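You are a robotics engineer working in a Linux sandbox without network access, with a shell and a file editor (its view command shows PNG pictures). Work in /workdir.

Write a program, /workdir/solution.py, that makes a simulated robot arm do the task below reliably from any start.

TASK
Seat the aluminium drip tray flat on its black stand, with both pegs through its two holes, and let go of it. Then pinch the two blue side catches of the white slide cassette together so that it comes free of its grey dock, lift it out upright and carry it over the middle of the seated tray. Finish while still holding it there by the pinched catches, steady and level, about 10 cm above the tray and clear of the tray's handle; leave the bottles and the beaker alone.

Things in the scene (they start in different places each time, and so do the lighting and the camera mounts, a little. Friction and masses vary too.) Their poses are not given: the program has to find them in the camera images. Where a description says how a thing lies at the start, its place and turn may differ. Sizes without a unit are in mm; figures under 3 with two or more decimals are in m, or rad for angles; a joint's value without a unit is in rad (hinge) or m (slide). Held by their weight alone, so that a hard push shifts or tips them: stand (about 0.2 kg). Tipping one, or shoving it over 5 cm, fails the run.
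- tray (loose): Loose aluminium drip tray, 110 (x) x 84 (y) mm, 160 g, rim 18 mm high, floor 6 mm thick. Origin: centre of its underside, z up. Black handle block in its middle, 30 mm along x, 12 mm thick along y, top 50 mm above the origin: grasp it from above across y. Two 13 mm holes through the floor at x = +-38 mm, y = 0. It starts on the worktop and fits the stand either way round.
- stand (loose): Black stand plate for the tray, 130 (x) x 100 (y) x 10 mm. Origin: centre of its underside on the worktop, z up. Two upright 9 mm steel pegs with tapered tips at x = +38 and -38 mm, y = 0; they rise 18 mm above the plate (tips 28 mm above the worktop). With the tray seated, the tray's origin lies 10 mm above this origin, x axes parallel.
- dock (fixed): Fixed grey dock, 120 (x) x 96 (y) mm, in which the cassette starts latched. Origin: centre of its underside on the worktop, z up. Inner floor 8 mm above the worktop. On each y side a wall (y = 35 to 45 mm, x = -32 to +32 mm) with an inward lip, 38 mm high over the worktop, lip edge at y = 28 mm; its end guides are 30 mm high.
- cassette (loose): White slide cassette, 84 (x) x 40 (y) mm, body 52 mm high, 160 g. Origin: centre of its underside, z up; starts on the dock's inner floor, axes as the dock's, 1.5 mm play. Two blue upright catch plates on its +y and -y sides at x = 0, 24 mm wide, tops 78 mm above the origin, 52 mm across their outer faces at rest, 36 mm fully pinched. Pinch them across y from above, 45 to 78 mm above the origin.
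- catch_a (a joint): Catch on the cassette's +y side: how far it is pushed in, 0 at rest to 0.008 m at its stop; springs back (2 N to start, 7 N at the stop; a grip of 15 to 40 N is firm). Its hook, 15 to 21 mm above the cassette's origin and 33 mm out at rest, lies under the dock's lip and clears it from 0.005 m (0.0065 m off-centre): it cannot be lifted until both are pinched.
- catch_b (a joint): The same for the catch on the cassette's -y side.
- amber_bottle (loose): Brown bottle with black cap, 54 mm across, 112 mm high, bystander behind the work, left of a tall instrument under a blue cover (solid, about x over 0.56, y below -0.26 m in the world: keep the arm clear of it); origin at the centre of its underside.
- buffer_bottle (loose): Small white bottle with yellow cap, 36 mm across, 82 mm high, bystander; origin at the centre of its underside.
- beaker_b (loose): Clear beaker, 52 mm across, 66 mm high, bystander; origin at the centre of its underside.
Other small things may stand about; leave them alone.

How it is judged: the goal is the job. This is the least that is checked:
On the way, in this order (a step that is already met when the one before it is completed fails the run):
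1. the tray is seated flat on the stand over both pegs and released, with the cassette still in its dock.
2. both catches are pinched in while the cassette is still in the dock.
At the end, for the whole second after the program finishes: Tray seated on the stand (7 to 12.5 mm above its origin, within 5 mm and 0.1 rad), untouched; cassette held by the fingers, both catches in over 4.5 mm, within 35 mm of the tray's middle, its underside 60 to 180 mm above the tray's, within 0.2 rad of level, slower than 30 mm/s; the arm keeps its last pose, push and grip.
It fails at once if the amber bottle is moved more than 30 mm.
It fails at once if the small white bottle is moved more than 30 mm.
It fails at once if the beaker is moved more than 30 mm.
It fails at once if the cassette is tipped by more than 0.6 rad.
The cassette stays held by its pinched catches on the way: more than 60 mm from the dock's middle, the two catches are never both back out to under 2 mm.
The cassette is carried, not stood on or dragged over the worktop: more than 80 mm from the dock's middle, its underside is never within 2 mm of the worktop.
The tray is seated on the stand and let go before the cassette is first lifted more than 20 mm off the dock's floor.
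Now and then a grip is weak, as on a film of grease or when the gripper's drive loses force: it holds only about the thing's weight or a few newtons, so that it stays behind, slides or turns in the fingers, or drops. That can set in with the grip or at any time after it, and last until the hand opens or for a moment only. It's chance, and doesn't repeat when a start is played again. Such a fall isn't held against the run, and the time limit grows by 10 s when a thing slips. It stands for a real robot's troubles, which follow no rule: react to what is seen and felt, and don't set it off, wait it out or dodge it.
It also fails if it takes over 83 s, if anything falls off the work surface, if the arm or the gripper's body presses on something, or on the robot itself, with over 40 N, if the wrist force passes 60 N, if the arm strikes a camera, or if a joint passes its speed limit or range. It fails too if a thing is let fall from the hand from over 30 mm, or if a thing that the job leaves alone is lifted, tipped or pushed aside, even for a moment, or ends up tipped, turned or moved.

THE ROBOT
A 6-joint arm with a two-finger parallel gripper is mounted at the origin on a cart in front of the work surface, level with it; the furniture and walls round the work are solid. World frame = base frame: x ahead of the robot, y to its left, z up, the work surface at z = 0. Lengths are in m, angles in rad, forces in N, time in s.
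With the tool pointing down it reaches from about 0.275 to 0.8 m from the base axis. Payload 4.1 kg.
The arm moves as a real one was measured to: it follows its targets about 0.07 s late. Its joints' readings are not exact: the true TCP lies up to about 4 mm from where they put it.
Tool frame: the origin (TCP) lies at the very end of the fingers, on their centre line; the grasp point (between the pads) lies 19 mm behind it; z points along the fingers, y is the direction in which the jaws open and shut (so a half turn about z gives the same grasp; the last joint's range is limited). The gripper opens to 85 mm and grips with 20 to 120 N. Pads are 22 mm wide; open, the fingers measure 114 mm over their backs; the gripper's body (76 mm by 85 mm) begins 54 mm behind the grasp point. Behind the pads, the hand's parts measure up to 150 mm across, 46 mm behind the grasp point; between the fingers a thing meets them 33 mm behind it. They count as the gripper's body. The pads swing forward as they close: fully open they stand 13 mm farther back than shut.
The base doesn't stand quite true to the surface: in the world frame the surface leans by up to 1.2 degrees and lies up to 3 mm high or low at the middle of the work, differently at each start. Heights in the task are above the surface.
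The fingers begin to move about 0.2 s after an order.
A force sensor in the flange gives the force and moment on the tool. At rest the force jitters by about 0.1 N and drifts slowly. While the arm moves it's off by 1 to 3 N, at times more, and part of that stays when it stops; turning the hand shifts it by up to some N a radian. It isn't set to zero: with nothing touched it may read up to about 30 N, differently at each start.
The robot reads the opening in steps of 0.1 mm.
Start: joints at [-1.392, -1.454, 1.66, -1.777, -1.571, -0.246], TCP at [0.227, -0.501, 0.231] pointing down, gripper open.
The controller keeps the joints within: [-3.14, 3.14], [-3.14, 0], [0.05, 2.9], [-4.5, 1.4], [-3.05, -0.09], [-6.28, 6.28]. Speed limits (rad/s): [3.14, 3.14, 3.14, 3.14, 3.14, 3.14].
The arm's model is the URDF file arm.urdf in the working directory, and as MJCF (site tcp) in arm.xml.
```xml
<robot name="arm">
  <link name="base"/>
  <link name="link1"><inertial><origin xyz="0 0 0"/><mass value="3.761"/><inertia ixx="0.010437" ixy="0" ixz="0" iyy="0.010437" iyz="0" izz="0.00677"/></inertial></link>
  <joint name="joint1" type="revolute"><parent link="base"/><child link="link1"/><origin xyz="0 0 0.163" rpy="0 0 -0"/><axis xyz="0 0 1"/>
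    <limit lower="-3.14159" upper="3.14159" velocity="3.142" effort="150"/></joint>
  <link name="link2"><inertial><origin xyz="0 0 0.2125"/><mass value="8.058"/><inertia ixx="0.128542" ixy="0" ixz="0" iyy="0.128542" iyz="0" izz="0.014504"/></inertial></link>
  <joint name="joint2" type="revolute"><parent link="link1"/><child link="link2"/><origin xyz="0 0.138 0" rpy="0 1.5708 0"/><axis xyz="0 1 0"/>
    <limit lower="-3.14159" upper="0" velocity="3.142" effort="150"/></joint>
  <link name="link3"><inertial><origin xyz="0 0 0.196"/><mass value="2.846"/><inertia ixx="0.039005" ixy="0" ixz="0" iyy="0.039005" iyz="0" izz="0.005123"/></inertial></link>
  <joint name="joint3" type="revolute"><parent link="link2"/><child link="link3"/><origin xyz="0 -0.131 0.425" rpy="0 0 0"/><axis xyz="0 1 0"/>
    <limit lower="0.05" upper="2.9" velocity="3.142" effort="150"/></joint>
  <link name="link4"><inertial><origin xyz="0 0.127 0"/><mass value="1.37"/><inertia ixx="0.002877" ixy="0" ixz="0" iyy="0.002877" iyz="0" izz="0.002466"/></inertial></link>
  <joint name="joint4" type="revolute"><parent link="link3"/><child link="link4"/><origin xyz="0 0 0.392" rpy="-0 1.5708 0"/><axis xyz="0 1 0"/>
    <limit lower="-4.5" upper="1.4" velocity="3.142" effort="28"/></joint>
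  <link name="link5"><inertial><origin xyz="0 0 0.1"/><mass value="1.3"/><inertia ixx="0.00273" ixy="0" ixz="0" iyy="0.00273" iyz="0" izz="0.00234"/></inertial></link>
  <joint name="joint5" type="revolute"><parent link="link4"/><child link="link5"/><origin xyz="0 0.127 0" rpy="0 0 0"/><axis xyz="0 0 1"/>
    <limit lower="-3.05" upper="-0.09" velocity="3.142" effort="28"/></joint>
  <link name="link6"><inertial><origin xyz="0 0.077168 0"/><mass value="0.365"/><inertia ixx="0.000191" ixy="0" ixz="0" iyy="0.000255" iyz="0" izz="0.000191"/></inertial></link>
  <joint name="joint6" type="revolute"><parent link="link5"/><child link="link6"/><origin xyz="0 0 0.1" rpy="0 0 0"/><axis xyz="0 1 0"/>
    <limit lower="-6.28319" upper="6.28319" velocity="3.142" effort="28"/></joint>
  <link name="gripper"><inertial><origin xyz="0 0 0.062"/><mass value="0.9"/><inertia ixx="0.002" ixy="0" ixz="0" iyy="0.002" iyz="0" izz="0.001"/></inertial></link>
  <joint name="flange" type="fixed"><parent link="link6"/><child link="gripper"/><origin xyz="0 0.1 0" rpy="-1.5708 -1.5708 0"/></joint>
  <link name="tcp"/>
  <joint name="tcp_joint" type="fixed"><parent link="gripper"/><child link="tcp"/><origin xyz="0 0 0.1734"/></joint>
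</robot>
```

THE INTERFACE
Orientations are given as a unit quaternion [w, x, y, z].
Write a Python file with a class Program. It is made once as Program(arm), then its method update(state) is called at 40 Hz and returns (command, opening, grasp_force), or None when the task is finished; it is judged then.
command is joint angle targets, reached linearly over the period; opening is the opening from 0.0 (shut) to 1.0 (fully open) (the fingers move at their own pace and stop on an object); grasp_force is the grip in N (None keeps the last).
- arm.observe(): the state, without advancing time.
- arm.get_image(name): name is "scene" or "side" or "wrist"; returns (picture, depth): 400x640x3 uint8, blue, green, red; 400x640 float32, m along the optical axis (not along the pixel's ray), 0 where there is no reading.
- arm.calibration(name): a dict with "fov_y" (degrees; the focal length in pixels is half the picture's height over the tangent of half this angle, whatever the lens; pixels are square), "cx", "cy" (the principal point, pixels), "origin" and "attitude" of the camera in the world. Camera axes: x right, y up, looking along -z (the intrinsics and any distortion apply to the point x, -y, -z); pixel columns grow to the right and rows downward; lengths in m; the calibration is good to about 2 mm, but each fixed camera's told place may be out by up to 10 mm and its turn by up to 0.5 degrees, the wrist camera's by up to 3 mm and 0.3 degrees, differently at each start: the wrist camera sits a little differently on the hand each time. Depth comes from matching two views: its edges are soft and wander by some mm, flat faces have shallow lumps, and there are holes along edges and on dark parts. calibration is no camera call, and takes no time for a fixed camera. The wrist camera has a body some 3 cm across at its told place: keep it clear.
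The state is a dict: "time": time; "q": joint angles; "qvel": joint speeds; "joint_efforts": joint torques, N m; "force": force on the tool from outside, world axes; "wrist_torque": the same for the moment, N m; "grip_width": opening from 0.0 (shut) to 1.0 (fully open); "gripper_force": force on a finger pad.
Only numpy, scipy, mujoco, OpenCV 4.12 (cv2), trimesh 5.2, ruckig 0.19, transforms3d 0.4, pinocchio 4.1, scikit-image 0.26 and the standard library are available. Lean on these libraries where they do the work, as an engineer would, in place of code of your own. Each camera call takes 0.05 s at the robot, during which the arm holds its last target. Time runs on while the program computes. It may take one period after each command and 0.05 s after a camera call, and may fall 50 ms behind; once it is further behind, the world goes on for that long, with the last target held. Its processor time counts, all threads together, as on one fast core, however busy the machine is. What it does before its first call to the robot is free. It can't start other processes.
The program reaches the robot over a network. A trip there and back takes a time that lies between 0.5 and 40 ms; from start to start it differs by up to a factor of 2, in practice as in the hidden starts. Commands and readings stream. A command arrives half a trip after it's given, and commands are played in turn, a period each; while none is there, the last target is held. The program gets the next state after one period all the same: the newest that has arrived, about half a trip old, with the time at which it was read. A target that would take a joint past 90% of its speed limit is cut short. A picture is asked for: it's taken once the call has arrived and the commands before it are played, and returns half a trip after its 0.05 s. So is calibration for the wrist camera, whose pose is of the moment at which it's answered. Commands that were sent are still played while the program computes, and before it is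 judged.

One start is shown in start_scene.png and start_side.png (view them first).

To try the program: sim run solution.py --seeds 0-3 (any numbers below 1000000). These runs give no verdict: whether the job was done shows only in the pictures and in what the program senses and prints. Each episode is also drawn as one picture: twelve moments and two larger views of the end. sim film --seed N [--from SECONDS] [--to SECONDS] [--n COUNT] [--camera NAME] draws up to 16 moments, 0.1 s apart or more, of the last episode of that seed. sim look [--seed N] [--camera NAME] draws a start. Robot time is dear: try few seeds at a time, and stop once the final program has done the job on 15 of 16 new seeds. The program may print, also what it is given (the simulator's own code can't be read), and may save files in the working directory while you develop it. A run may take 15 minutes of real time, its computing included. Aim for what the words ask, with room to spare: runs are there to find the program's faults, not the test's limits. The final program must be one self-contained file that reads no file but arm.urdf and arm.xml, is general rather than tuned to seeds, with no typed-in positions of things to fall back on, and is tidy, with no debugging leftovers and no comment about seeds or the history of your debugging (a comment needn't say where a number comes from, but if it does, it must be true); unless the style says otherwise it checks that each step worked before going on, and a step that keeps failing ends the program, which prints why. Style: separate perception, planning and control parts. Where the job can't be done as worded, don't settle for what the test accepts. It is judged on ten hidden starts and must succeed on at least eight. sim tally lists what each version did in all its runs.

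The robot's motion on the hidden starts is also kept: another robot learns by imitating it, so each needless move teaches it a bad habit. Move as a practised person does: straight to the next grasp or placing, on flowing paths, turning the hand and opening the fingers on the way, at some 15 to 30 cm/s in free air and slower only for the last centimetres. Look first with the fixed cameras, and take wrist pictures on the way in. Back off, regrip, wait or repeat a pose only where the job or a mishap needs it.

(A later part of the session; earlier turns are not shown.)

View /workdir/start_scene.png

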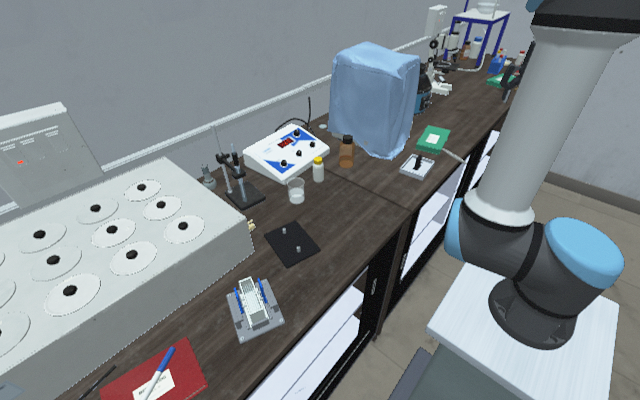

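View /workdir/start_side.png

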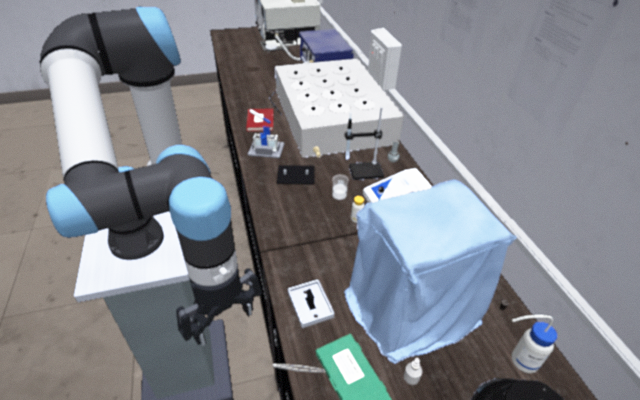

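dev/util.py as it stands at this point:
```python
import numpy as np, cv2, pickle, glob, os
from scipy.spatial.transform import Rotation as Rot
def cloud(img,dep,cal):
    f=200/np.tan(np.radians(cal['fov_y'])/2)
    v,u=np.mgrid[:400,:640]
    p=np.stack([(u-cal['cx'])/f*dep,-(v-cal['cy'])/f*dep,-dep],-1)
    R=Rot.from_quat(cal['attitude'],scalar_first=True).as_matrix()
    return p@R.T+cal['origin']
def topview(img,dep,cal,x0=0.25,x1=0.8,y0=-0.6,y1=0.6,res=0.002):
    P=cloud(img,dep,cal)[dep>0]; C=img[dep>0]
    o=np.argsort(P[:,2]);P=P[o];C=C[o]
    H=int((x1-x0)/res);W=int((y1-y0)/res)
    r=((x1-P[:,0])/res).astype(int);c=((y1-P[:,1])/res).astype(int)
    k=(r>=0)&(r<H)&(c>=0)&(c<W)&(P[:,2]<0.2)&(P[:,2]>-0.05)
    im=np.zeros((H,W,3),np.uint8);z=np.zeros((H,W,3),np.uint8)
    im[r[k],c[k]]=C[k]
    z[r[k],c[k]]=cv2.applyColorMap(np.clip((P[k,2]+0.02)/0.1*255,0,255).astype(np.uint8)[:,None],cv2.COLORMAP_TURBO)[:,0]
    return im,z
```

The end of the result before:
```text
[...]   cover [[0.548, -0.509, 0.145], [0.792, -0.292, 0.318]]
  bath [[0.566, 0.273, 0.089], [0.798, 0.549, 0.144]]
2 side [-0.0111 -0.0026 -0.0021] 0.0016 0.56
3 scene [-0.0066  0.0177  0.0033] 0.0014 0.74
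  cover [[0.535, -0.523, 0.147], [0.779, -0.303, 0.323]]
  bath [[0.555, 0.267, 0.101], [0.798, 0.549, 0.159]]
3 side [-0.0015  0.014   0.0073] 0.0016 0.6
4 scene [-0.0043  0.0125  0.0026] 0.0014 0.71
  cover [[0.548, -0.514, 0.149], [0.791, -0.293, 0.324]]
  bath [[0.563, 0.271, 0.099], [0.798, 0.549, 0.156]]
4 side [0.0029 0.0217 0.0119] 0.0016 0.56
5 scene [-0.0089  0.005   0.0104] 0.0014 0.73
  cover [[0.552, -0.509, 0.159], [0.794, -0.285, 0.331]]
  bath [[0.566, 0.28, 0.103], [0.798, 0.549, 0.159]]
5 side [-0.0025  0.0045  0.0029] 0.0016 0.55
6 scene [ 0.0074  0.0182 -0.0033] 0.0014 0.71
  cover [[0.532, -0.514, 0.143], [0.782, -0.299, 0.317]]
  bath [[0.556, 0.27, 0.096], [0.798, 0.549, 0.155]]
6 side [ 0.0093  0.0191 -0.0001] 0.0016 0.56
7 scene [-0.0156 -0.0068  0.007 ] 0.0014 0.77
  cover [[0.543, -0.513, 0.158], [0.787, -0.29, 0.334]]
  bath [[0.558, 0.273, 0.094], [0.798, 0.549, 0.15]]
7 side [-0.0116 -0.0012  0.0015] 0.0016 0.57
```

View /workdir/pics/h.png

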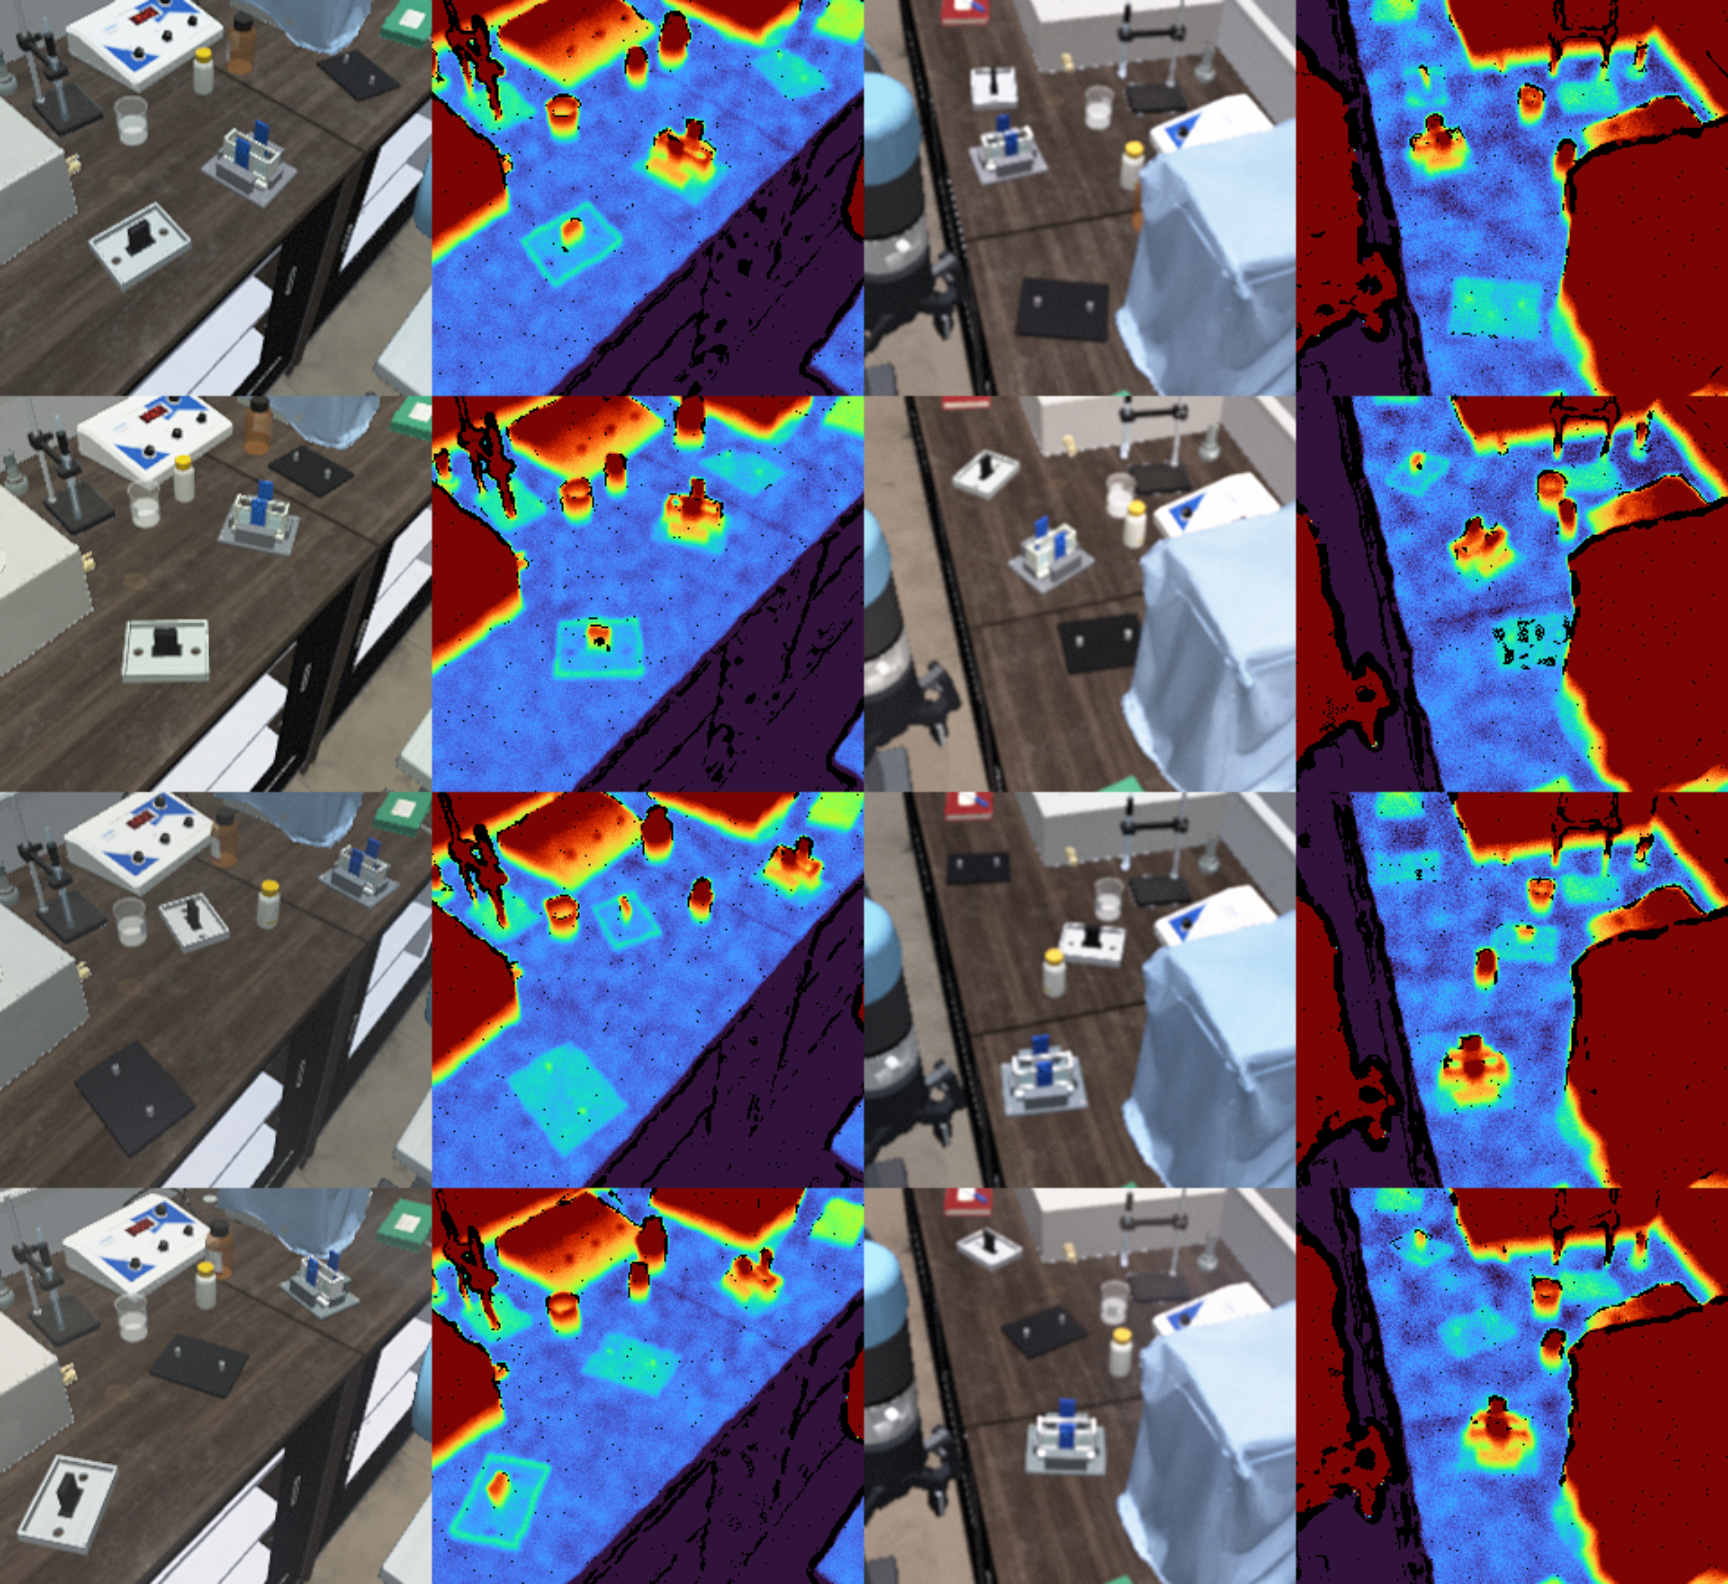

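```bash
cd /workdir; cat > dev/cap1.py <<'E'
import numpy as np, pickle, os, mujoco
from scipy.spatial.transform import Rotation as Rot
m=mujoco.MjModel.from_xml_path('arm.xml');d=mujoco.MjData(m)
def fk(q):
    d.qpos[:]=q;mujoco.mj_kinematics(m,d);mujoco.mj_comPos(m,d)
    T=np.eye(4);T[:3,:3]=d.site_xmat[0].reshape(3,3);T[:3,3]=d.site_xpos[0];return T
def ik(T,q):
    q=q.copy();J=np.zeros((6,6))
    for i in range(20):
        C=fk(q);e=np.r_[T[:3,3]-C[:3,3],Rot.from_matrix(T[:3,:3]@C[:3,:3].T).as_rotvec()]
        if abs(e).max()<1e-6:break
        mujoco.mj_jacSite(m,d,J[:3],J[3:],0);q+=np.linalg.solve(J,e)
    return q
class Program:
    def __init__(s, arm):
        s.arm=arm;s.st=arm.observe();s.q=s.st['q'].copy();T=fk(s.q);s.R0=T[:3,:3]
        c=arm.calibration('wrist');C=np.eye(4);C[:3,:3]=Rot.from_quat(c['attitude'],scalar_first=True).as_matrix();C[:3,3]=c['origin']
        print(os.getcwd(),__file__,T.round(3),(np.linalg.inv(T)@C).round(4))
        o=C[:3,3]-T[:3,3];s.y0=np.arctan2(o[1],o[0]);s.p=np.r_[T[:3,3],s.y0];s.o=1.;s.f=30;s.g=s.run();s.S={};s.log=[]
    def cmd(s):
        T=np.eye(4);T[:3,:3]=Rot.from_euler('z',s.p[3]-s.y0).as_matrix()@s.R0;T[:3,3]=s.p[:3];s.q=ik(T,s.q);return s.q,s.o,s.f
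    def go(s,p,T=1.5,shot=None):
        a=s.p.copy();n=int(T*40)
        for i in range(1,n+1):
            u=i/n;s.p=a+(np.array(p)-a)*u**3*(10-15*u+6*u*u);yield s.cmd()
            if shot and i==n//2: s.shot(shot)
    def wait(s,T):
        for i in range(int(T*40)):yield s.cmd()
    def shot(s,n):
        a=s.arm.observe();im=s.arm.get_image('wrist');b=s.arm.observe();c=s.arm.calibration('wrist');e=s.arm.observe()
        s.S[n]=(*im,c,a,b,e);print(n,s.st['time'],a['time'],b['time'],e['time'])
    def run(s):
        tr=np.array([.458,-.078,0,-.47]);st=np.array([.548,.178,0,-.35]);dk=np.array([.44,.345,0,-.33]);Z=lambda z:np.array([0,0,z,0])
        yield from s.go(tr+Z(.15),2.5);yield from s.wait(.3);s.shot('tray15')
        yield from s.go(st+Z(.15),2,'moving');yield from s.wait(.3);s.shot('stand15')
        yield from s.go(st+Z(.07),1);yield from s.wait(.3);s.shot('stand07')
        yield from s.go(st+Z(.17),1)
        yield from s.go(dk+Z(.17),1.5);yield from s.wait(.3);s.shot('dock17')
        yield from s.go(dk+Z(.11),1);yield from s.wait(.3);s.shot('dock11')
        yield from s.go(dk+Z(.17),1)
        s.o=.5
        yield from s.go(tr+Z(.15),2.5)
        yield from s.go(tr+Z(.08),1);yield from s.wait(.3);s.shot('tray08')
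        yield from s.go(tr+Z(.025),1);yield from s.wait(.3);s.shot('tray02')
        s.o=0;yield from s.wait(1.2)
        yield from s.go(tr+Z(.13),1);yield from s.wait(.3);s.shot('held')
        yield from s.go(st+Z(.13)+[0,-.1,0,0],1.5);yield from s.wait(.3);s.shot('heldside')
        yield from s.go(st+Z(.13),1);yield from s.wait(.3);s.shot('heldover')
        yield from s.go(st+Z(.07),1);yield from s.wait(.3);s.shot('heldlow')
        pickle.dump((s.S,s.log),open('/workdir/data/w0.pkl','wb'))
    def update(s,st):
        s.st=st;r=next(s.g,None);s.log.append((st,s.p.copy(),s.o));return r
E
sim run dev/cap1.py --seeds 0; cd dev; cat > v2.py <<'E'
from util import *
S,log=pickle.load(open('../data/w0.pkl','rb'))
ims=[v[0] for v in S.values()];print(list(S));ims+=[0*ims[0]]*(12-len(ims))
cv2.imwrite('../pics/w.png',np.vstack([np.hstack(ims[i:i+3]) for i in range(0,12,3)]))
E
python v2.py
```

View /workdir/pics/w.png

```text
seed 0: ran (25.67 s, 0.06 s of it while the program computed)
  peaks (forces smoothed over 0.04 s; joint_speed as a share of its limit): {'wrist_N': 3.25, 'joint_speed': 0.25}
  printed:
    /workdir /workdir/dev/cap1.py [[ 0.412 -0.911 -0.     0.227]
     [-0.911 -0.412  0.    -0.501]
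     [-0.     0.    -1.     0.231]
     [ 0.     0.     0.     1.   ]] [[ 1.500e-03  9.581e-01  2.865e-01  7.200e-02]
     [ 1.000e+00 -1.300e-03 -8.000e-04 -4.100e-03]
     [-4.000e-04  2.865e-01 -9.581e-01 -1.436e-01]
     [ 0.000e+00  0.000e+00  0.000e+00  1.000e+00]]
    tray15 2.8083 2.8083 2.8667 2.875
    moving 3.875 3.875 3.9417 3.9417
    stand15 5.2417 5.2417 5.3 5.3083
    stand07 6.6083 6.6083 6.675 6.675
    dock17 9.475 9.475 9.5333 9.5417
    dock11 10.8417 10.8417 10.9 10.9083
    tray08 15.7083 15.7083 15.775 15.775
    tray02 17.075 17.075 17.1333 17.1417
    held 19.6417 19.6417 19.7 19.7083
    heldside 21.5083 21.5083 21.575 21.575
    heldover 22.875 22.875 22.9333 22.9417
    heldlow 24.2417 24.2417 24.3083 24.3083
seed 0 drawn, picture: /workdir/pics/film_9_0.png
1 run
['tray15', 'moving', 'stand15', 'stand07', 'dock17', 'dock11', 'tray08', 'tray02', 'held', 'heldside', 'heldover', 'heldlow']
```

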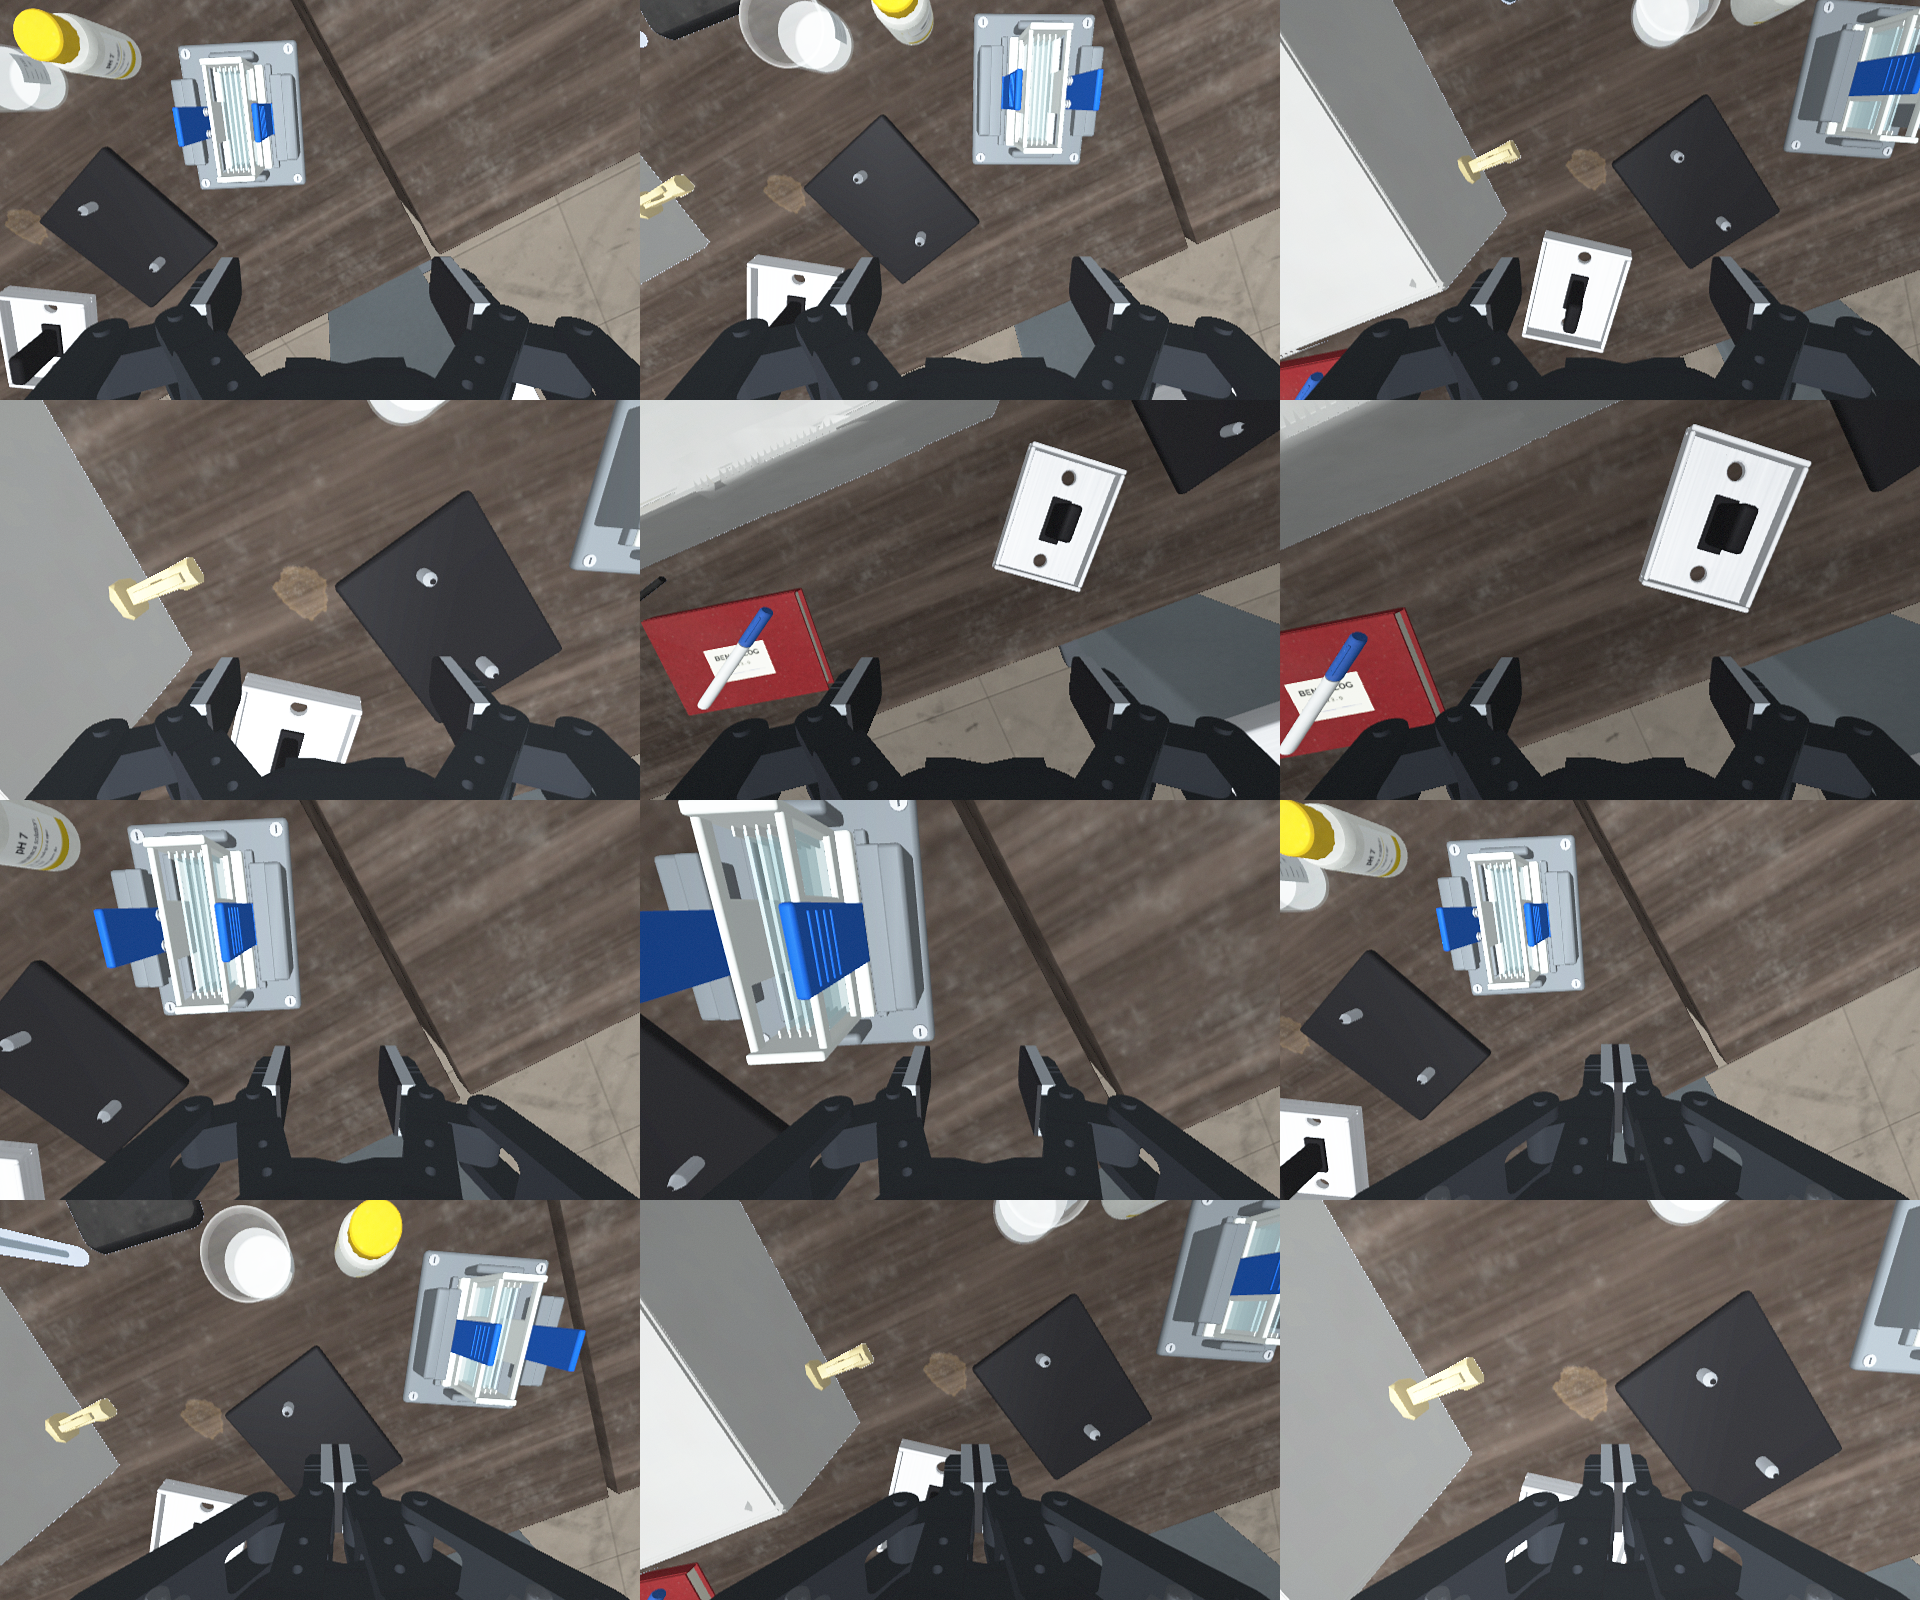

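```bash
cd /workdir/dev; cat > v3.py <<'E'
from util import *
S,log=pickle.load(open('../data/w0.pkl','rb'))
def z(n,x,y,w=200,k=4): return cv2.resize(S[n][0][y:y+w,x:x+w],None,fx=800/w,fy=800/w,interpolation=cv2.INTER_CUBIC)
cv2.imwrite('../pics/w.png',np.vstack([np.hstack([z('stand07',325,80,250),z('dock11',345,15,200)]),np.hstack([z('moving',310,0,180),z('tray08',85,5,225)])]))
o={0:0.10857412,1:0.13618479,2:0.10029142,3:0.10132747,4:0.12615886,5:0.115506,6:0.13586144,7:0.08851522}
for f in glob.glob('../data/s0_*'):
    d=pickle.load(open(f,'rb'))
    for k,v in o.items():
        if abs(d['scene'][2]['origin'][0]-v)<1e-6: os.rename(f,f'../data/start_{k}.pkl')
for st,p,op in log:
    if 17<st['time']<18.3 or 11.8<st['time']<12.8: print(round(st['time'],3),op,round(st['grip_width'],3),round(st['gripper_force'],1),st['force'].round(1))
E
python v3.py
```

View /workdir/pics/w.png

```text
11.808 1.0 1.0 0.0 [  3.1  13.9 -25. ]
11.833 1.0 1.0 0.0 [  3.1  13.8 -25.4]
11.858 1.0 1.0 0.0 [  3.   13.8 -25.1]
11.883 1.0 1.0 0.0 [  3.4  13.6 -25.5]
11.908 0.5 1.0 0.0 [  3.9  13.9 -25.1]
11.933 0.5 1.0 0.0 [  4.2  14.  -25.3]
11.958 0.5 1.0 0.0 [  4.2  14.1 -25.5]
11.983 0.5 1.0 0.0 [  4.1  14.1 -25.5]
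12.008 0.5 1.0 0.0 [  3.9  13.8 -25.9]
12.033 0.5 1.0 0.0 [  3.9  13.8 -25.9]
12.058 0.5 1.0 0.0 [  3.9  14.4 -25.8]
12.083 0.5 1.0 0.0 [  3.8  14.3 -25.4]
12.108 0.5 1.0 0.0 [  3.9  14.3 -25.1]
12.133 0.5 0.984 0.0 [  3.7  14.3 -25.7]
12.158 0.5 0.948 0.0 [  3.6  14.7 -25.6]
12.183 0.5 0.91 0.0 [  3.5  14.6 -25.6]
12.208 0.5 0.871 0.0 [  3.2  14.3 -25. ]
12.233 0.5 0.83 0.0 [  3.   14.9 -24.6]
12.258 0.5 0.79 0.0 [  2.4  16.  -24.9]
12.283 0.5 0.748 0.0 [  2.5  15.2 -25. ]
12.308 0.5 0.705 0.0 [  3.1  15.2 -24.8]
12.333 0.5 0.663 0.0 [  3.   15.5 -23.8]
12.358 0.5 0.619 0.0 [  3.3  15.6 -24.9]
12.383 0.5 0.574 0.0 [  2.1  14.8 -25. ]
12.408 0.5 0.53 0.0 [  2.1  15.5 -25.9]
12.433 0.5 0.506 0.0 [  3.1  15.5 -24.9]
12.458 0.5 0.5 0.0 [  2.2  15.4 -24.3]
12.483 0.5 0.5 0.0 [  3.5  15.8 -24. ]
12.508 0.5 0.5 0.0 [  2.9  16.5 -25.4]
12.533 0.5 0.5 0.0 [  2.8  17.1 -24.5]
12.558 0.5 0.5 0.0 [  2.8  16.6 -25. ]
12.583 0.5 0.5 0.0 [  3.6  15.7 -25.2]
12.608 0.5 0.5 0.0 [  2.6  16.1 -24.7]
12.633 0.5 0.5 0.0 [  1.9  15.5 -23.9]
12.658 0.5 0.5 0.0 [  3.5  14.  -24.6]
12.683 0.5 0.5 0.0 [  2.3  13.7 -25. ]
12.708 0.5 0.5 0.0 [  3.   13.8 -24.1]
12.733 0.5 0.5 0.0 [  2.3  14.2 -24.1]
12.758 0.5 0.5 0.0 [  2.7  15.2 -24.3]
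12.783 0.5 0.5 0.0 [  2.3  15.1 -24.4]
17.025 0.5 0.5 0.0 [  3.8  14.2 -25.1]
17.05 0.5 0.5 0.0 [  3.9  14.2 -25.1]
17.075 0 0.5 0.0 [  3.7  14.6 -25.1]
17.167 0 0.5 0.0 [  3.8  14.3 -25. ]
17.192 0 0.5 0.0 [  3.9  14.3 -24.9]
17.217 0 0.5 0.0 [  3.9  14.3 -25.1]
17.242 0 0.5 0.0 [  4.   14.4 -25. ]
17.267 0 0.5 0.0 [  3.9  14.4 -25.2]
17.292 0 0.5 0.0 [  3.9  14.1 -25. ]
17.317 0 0.5 0.0 [  4.   14.2 -25.1]
17.342 0 0.5 0.0 [  3.9  14.4 -25. ]
17.367 0 0.484 0.0 [  3.8  14.3 -25.2]
17.392 0 0.445 0.0 [  4.1  14.1 -25.1]
17.417 0 0.403 0.0 [  3.8  14.2 -25.4]
17.442 0 0.36 0.0 [  3.8  14.2 -25.2]
17.467 0 0.315 0.0 [  3.9  14.1 -25.1]
17.492 0 0.272 0.0 [  3.8  14.2 -25.2]
17.517 0 0.227 0.0 [  3.7  14.3 -25.1]
17.542 0 0.184 0.0 [  3.9  14.2 -24.9]
17.567 0 0.139 0.0 [  3.8  14.3 -25.5]
17.592 0 0.096 0.0 [  3.9  14.4 -25.2]
17.617 0 0.052 0.0 [  3.8  14.2 -25.3]
17.642 0 0.013 0.0 [  3.9  14.2 -25.2]
17.667 0 0.003 0.0 [  3.7  14.1 -25.1]
17.692 0 0.0 0.0 [  3.9  14.3 -25.3]
17.717 0 0.0 0.0 [  3.6  14.6 -25.3]
17.742 0 0.0 0.0 [  3.6  14.2 -25.1]
17.767 0 0.0 0.0 [  3.6  14.2 -25.2]
17.792 0 0.0 0.0 [  3.7  14.3 -25.3]
17.817 0 0.0 0.0 [  3.6  14.2 -25.1]
17.842 0 0.0 0.0 [  3.8  14.4 -25.2]
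17.867 0 0.0 0.0 [  3.8  14.1 -25.1]
17.892 0 0.0 0.0 [  3.7  14.4 -25.1]
17.917 0 0.0 0.0 [  3.7  14.3 -25.1]
17.942 0 0.0 0.0 [  3.7  14.2 -25.2]
17.967 0 0.0 0.0 [  3.7  14.1 -25.2]
17.992 0 0.0 0.0 [  3.8  14.4 -25.1]
18.017 0 0.0 0.0 [  3.6  14.3 -25.3]
18.042 0 0.0 0.0 [  3.8  14.3 -25.2]
18.067 0 0.0 0.0 [  3.7  14.4 -25. ]
18.092 0 0.0 0.0 [  3.6  14.2 -25. ]
18.117 0 0.0 0.0 [  3.9  14.4 -25.1]
18.142 0 0.0 0.0 [  3.8  14.2 -24.9]
18.167 0 0.0 0.0 [  3.8  14.5 -25.1]
18.192 0 0.0 0.0 [  3.7  14.2 -25. ]
18.217 0 0.0 0.0 [  3.9  14.2 -25.1]
18.242 0 0.0 0.0 [  3.8  14.2 -25.3]
18.267 0 0.0 0.0 [  3.8  14.4 -25.2]
18.292 0 0.0 0.0 [  3.8  14.3 -25.2]
```

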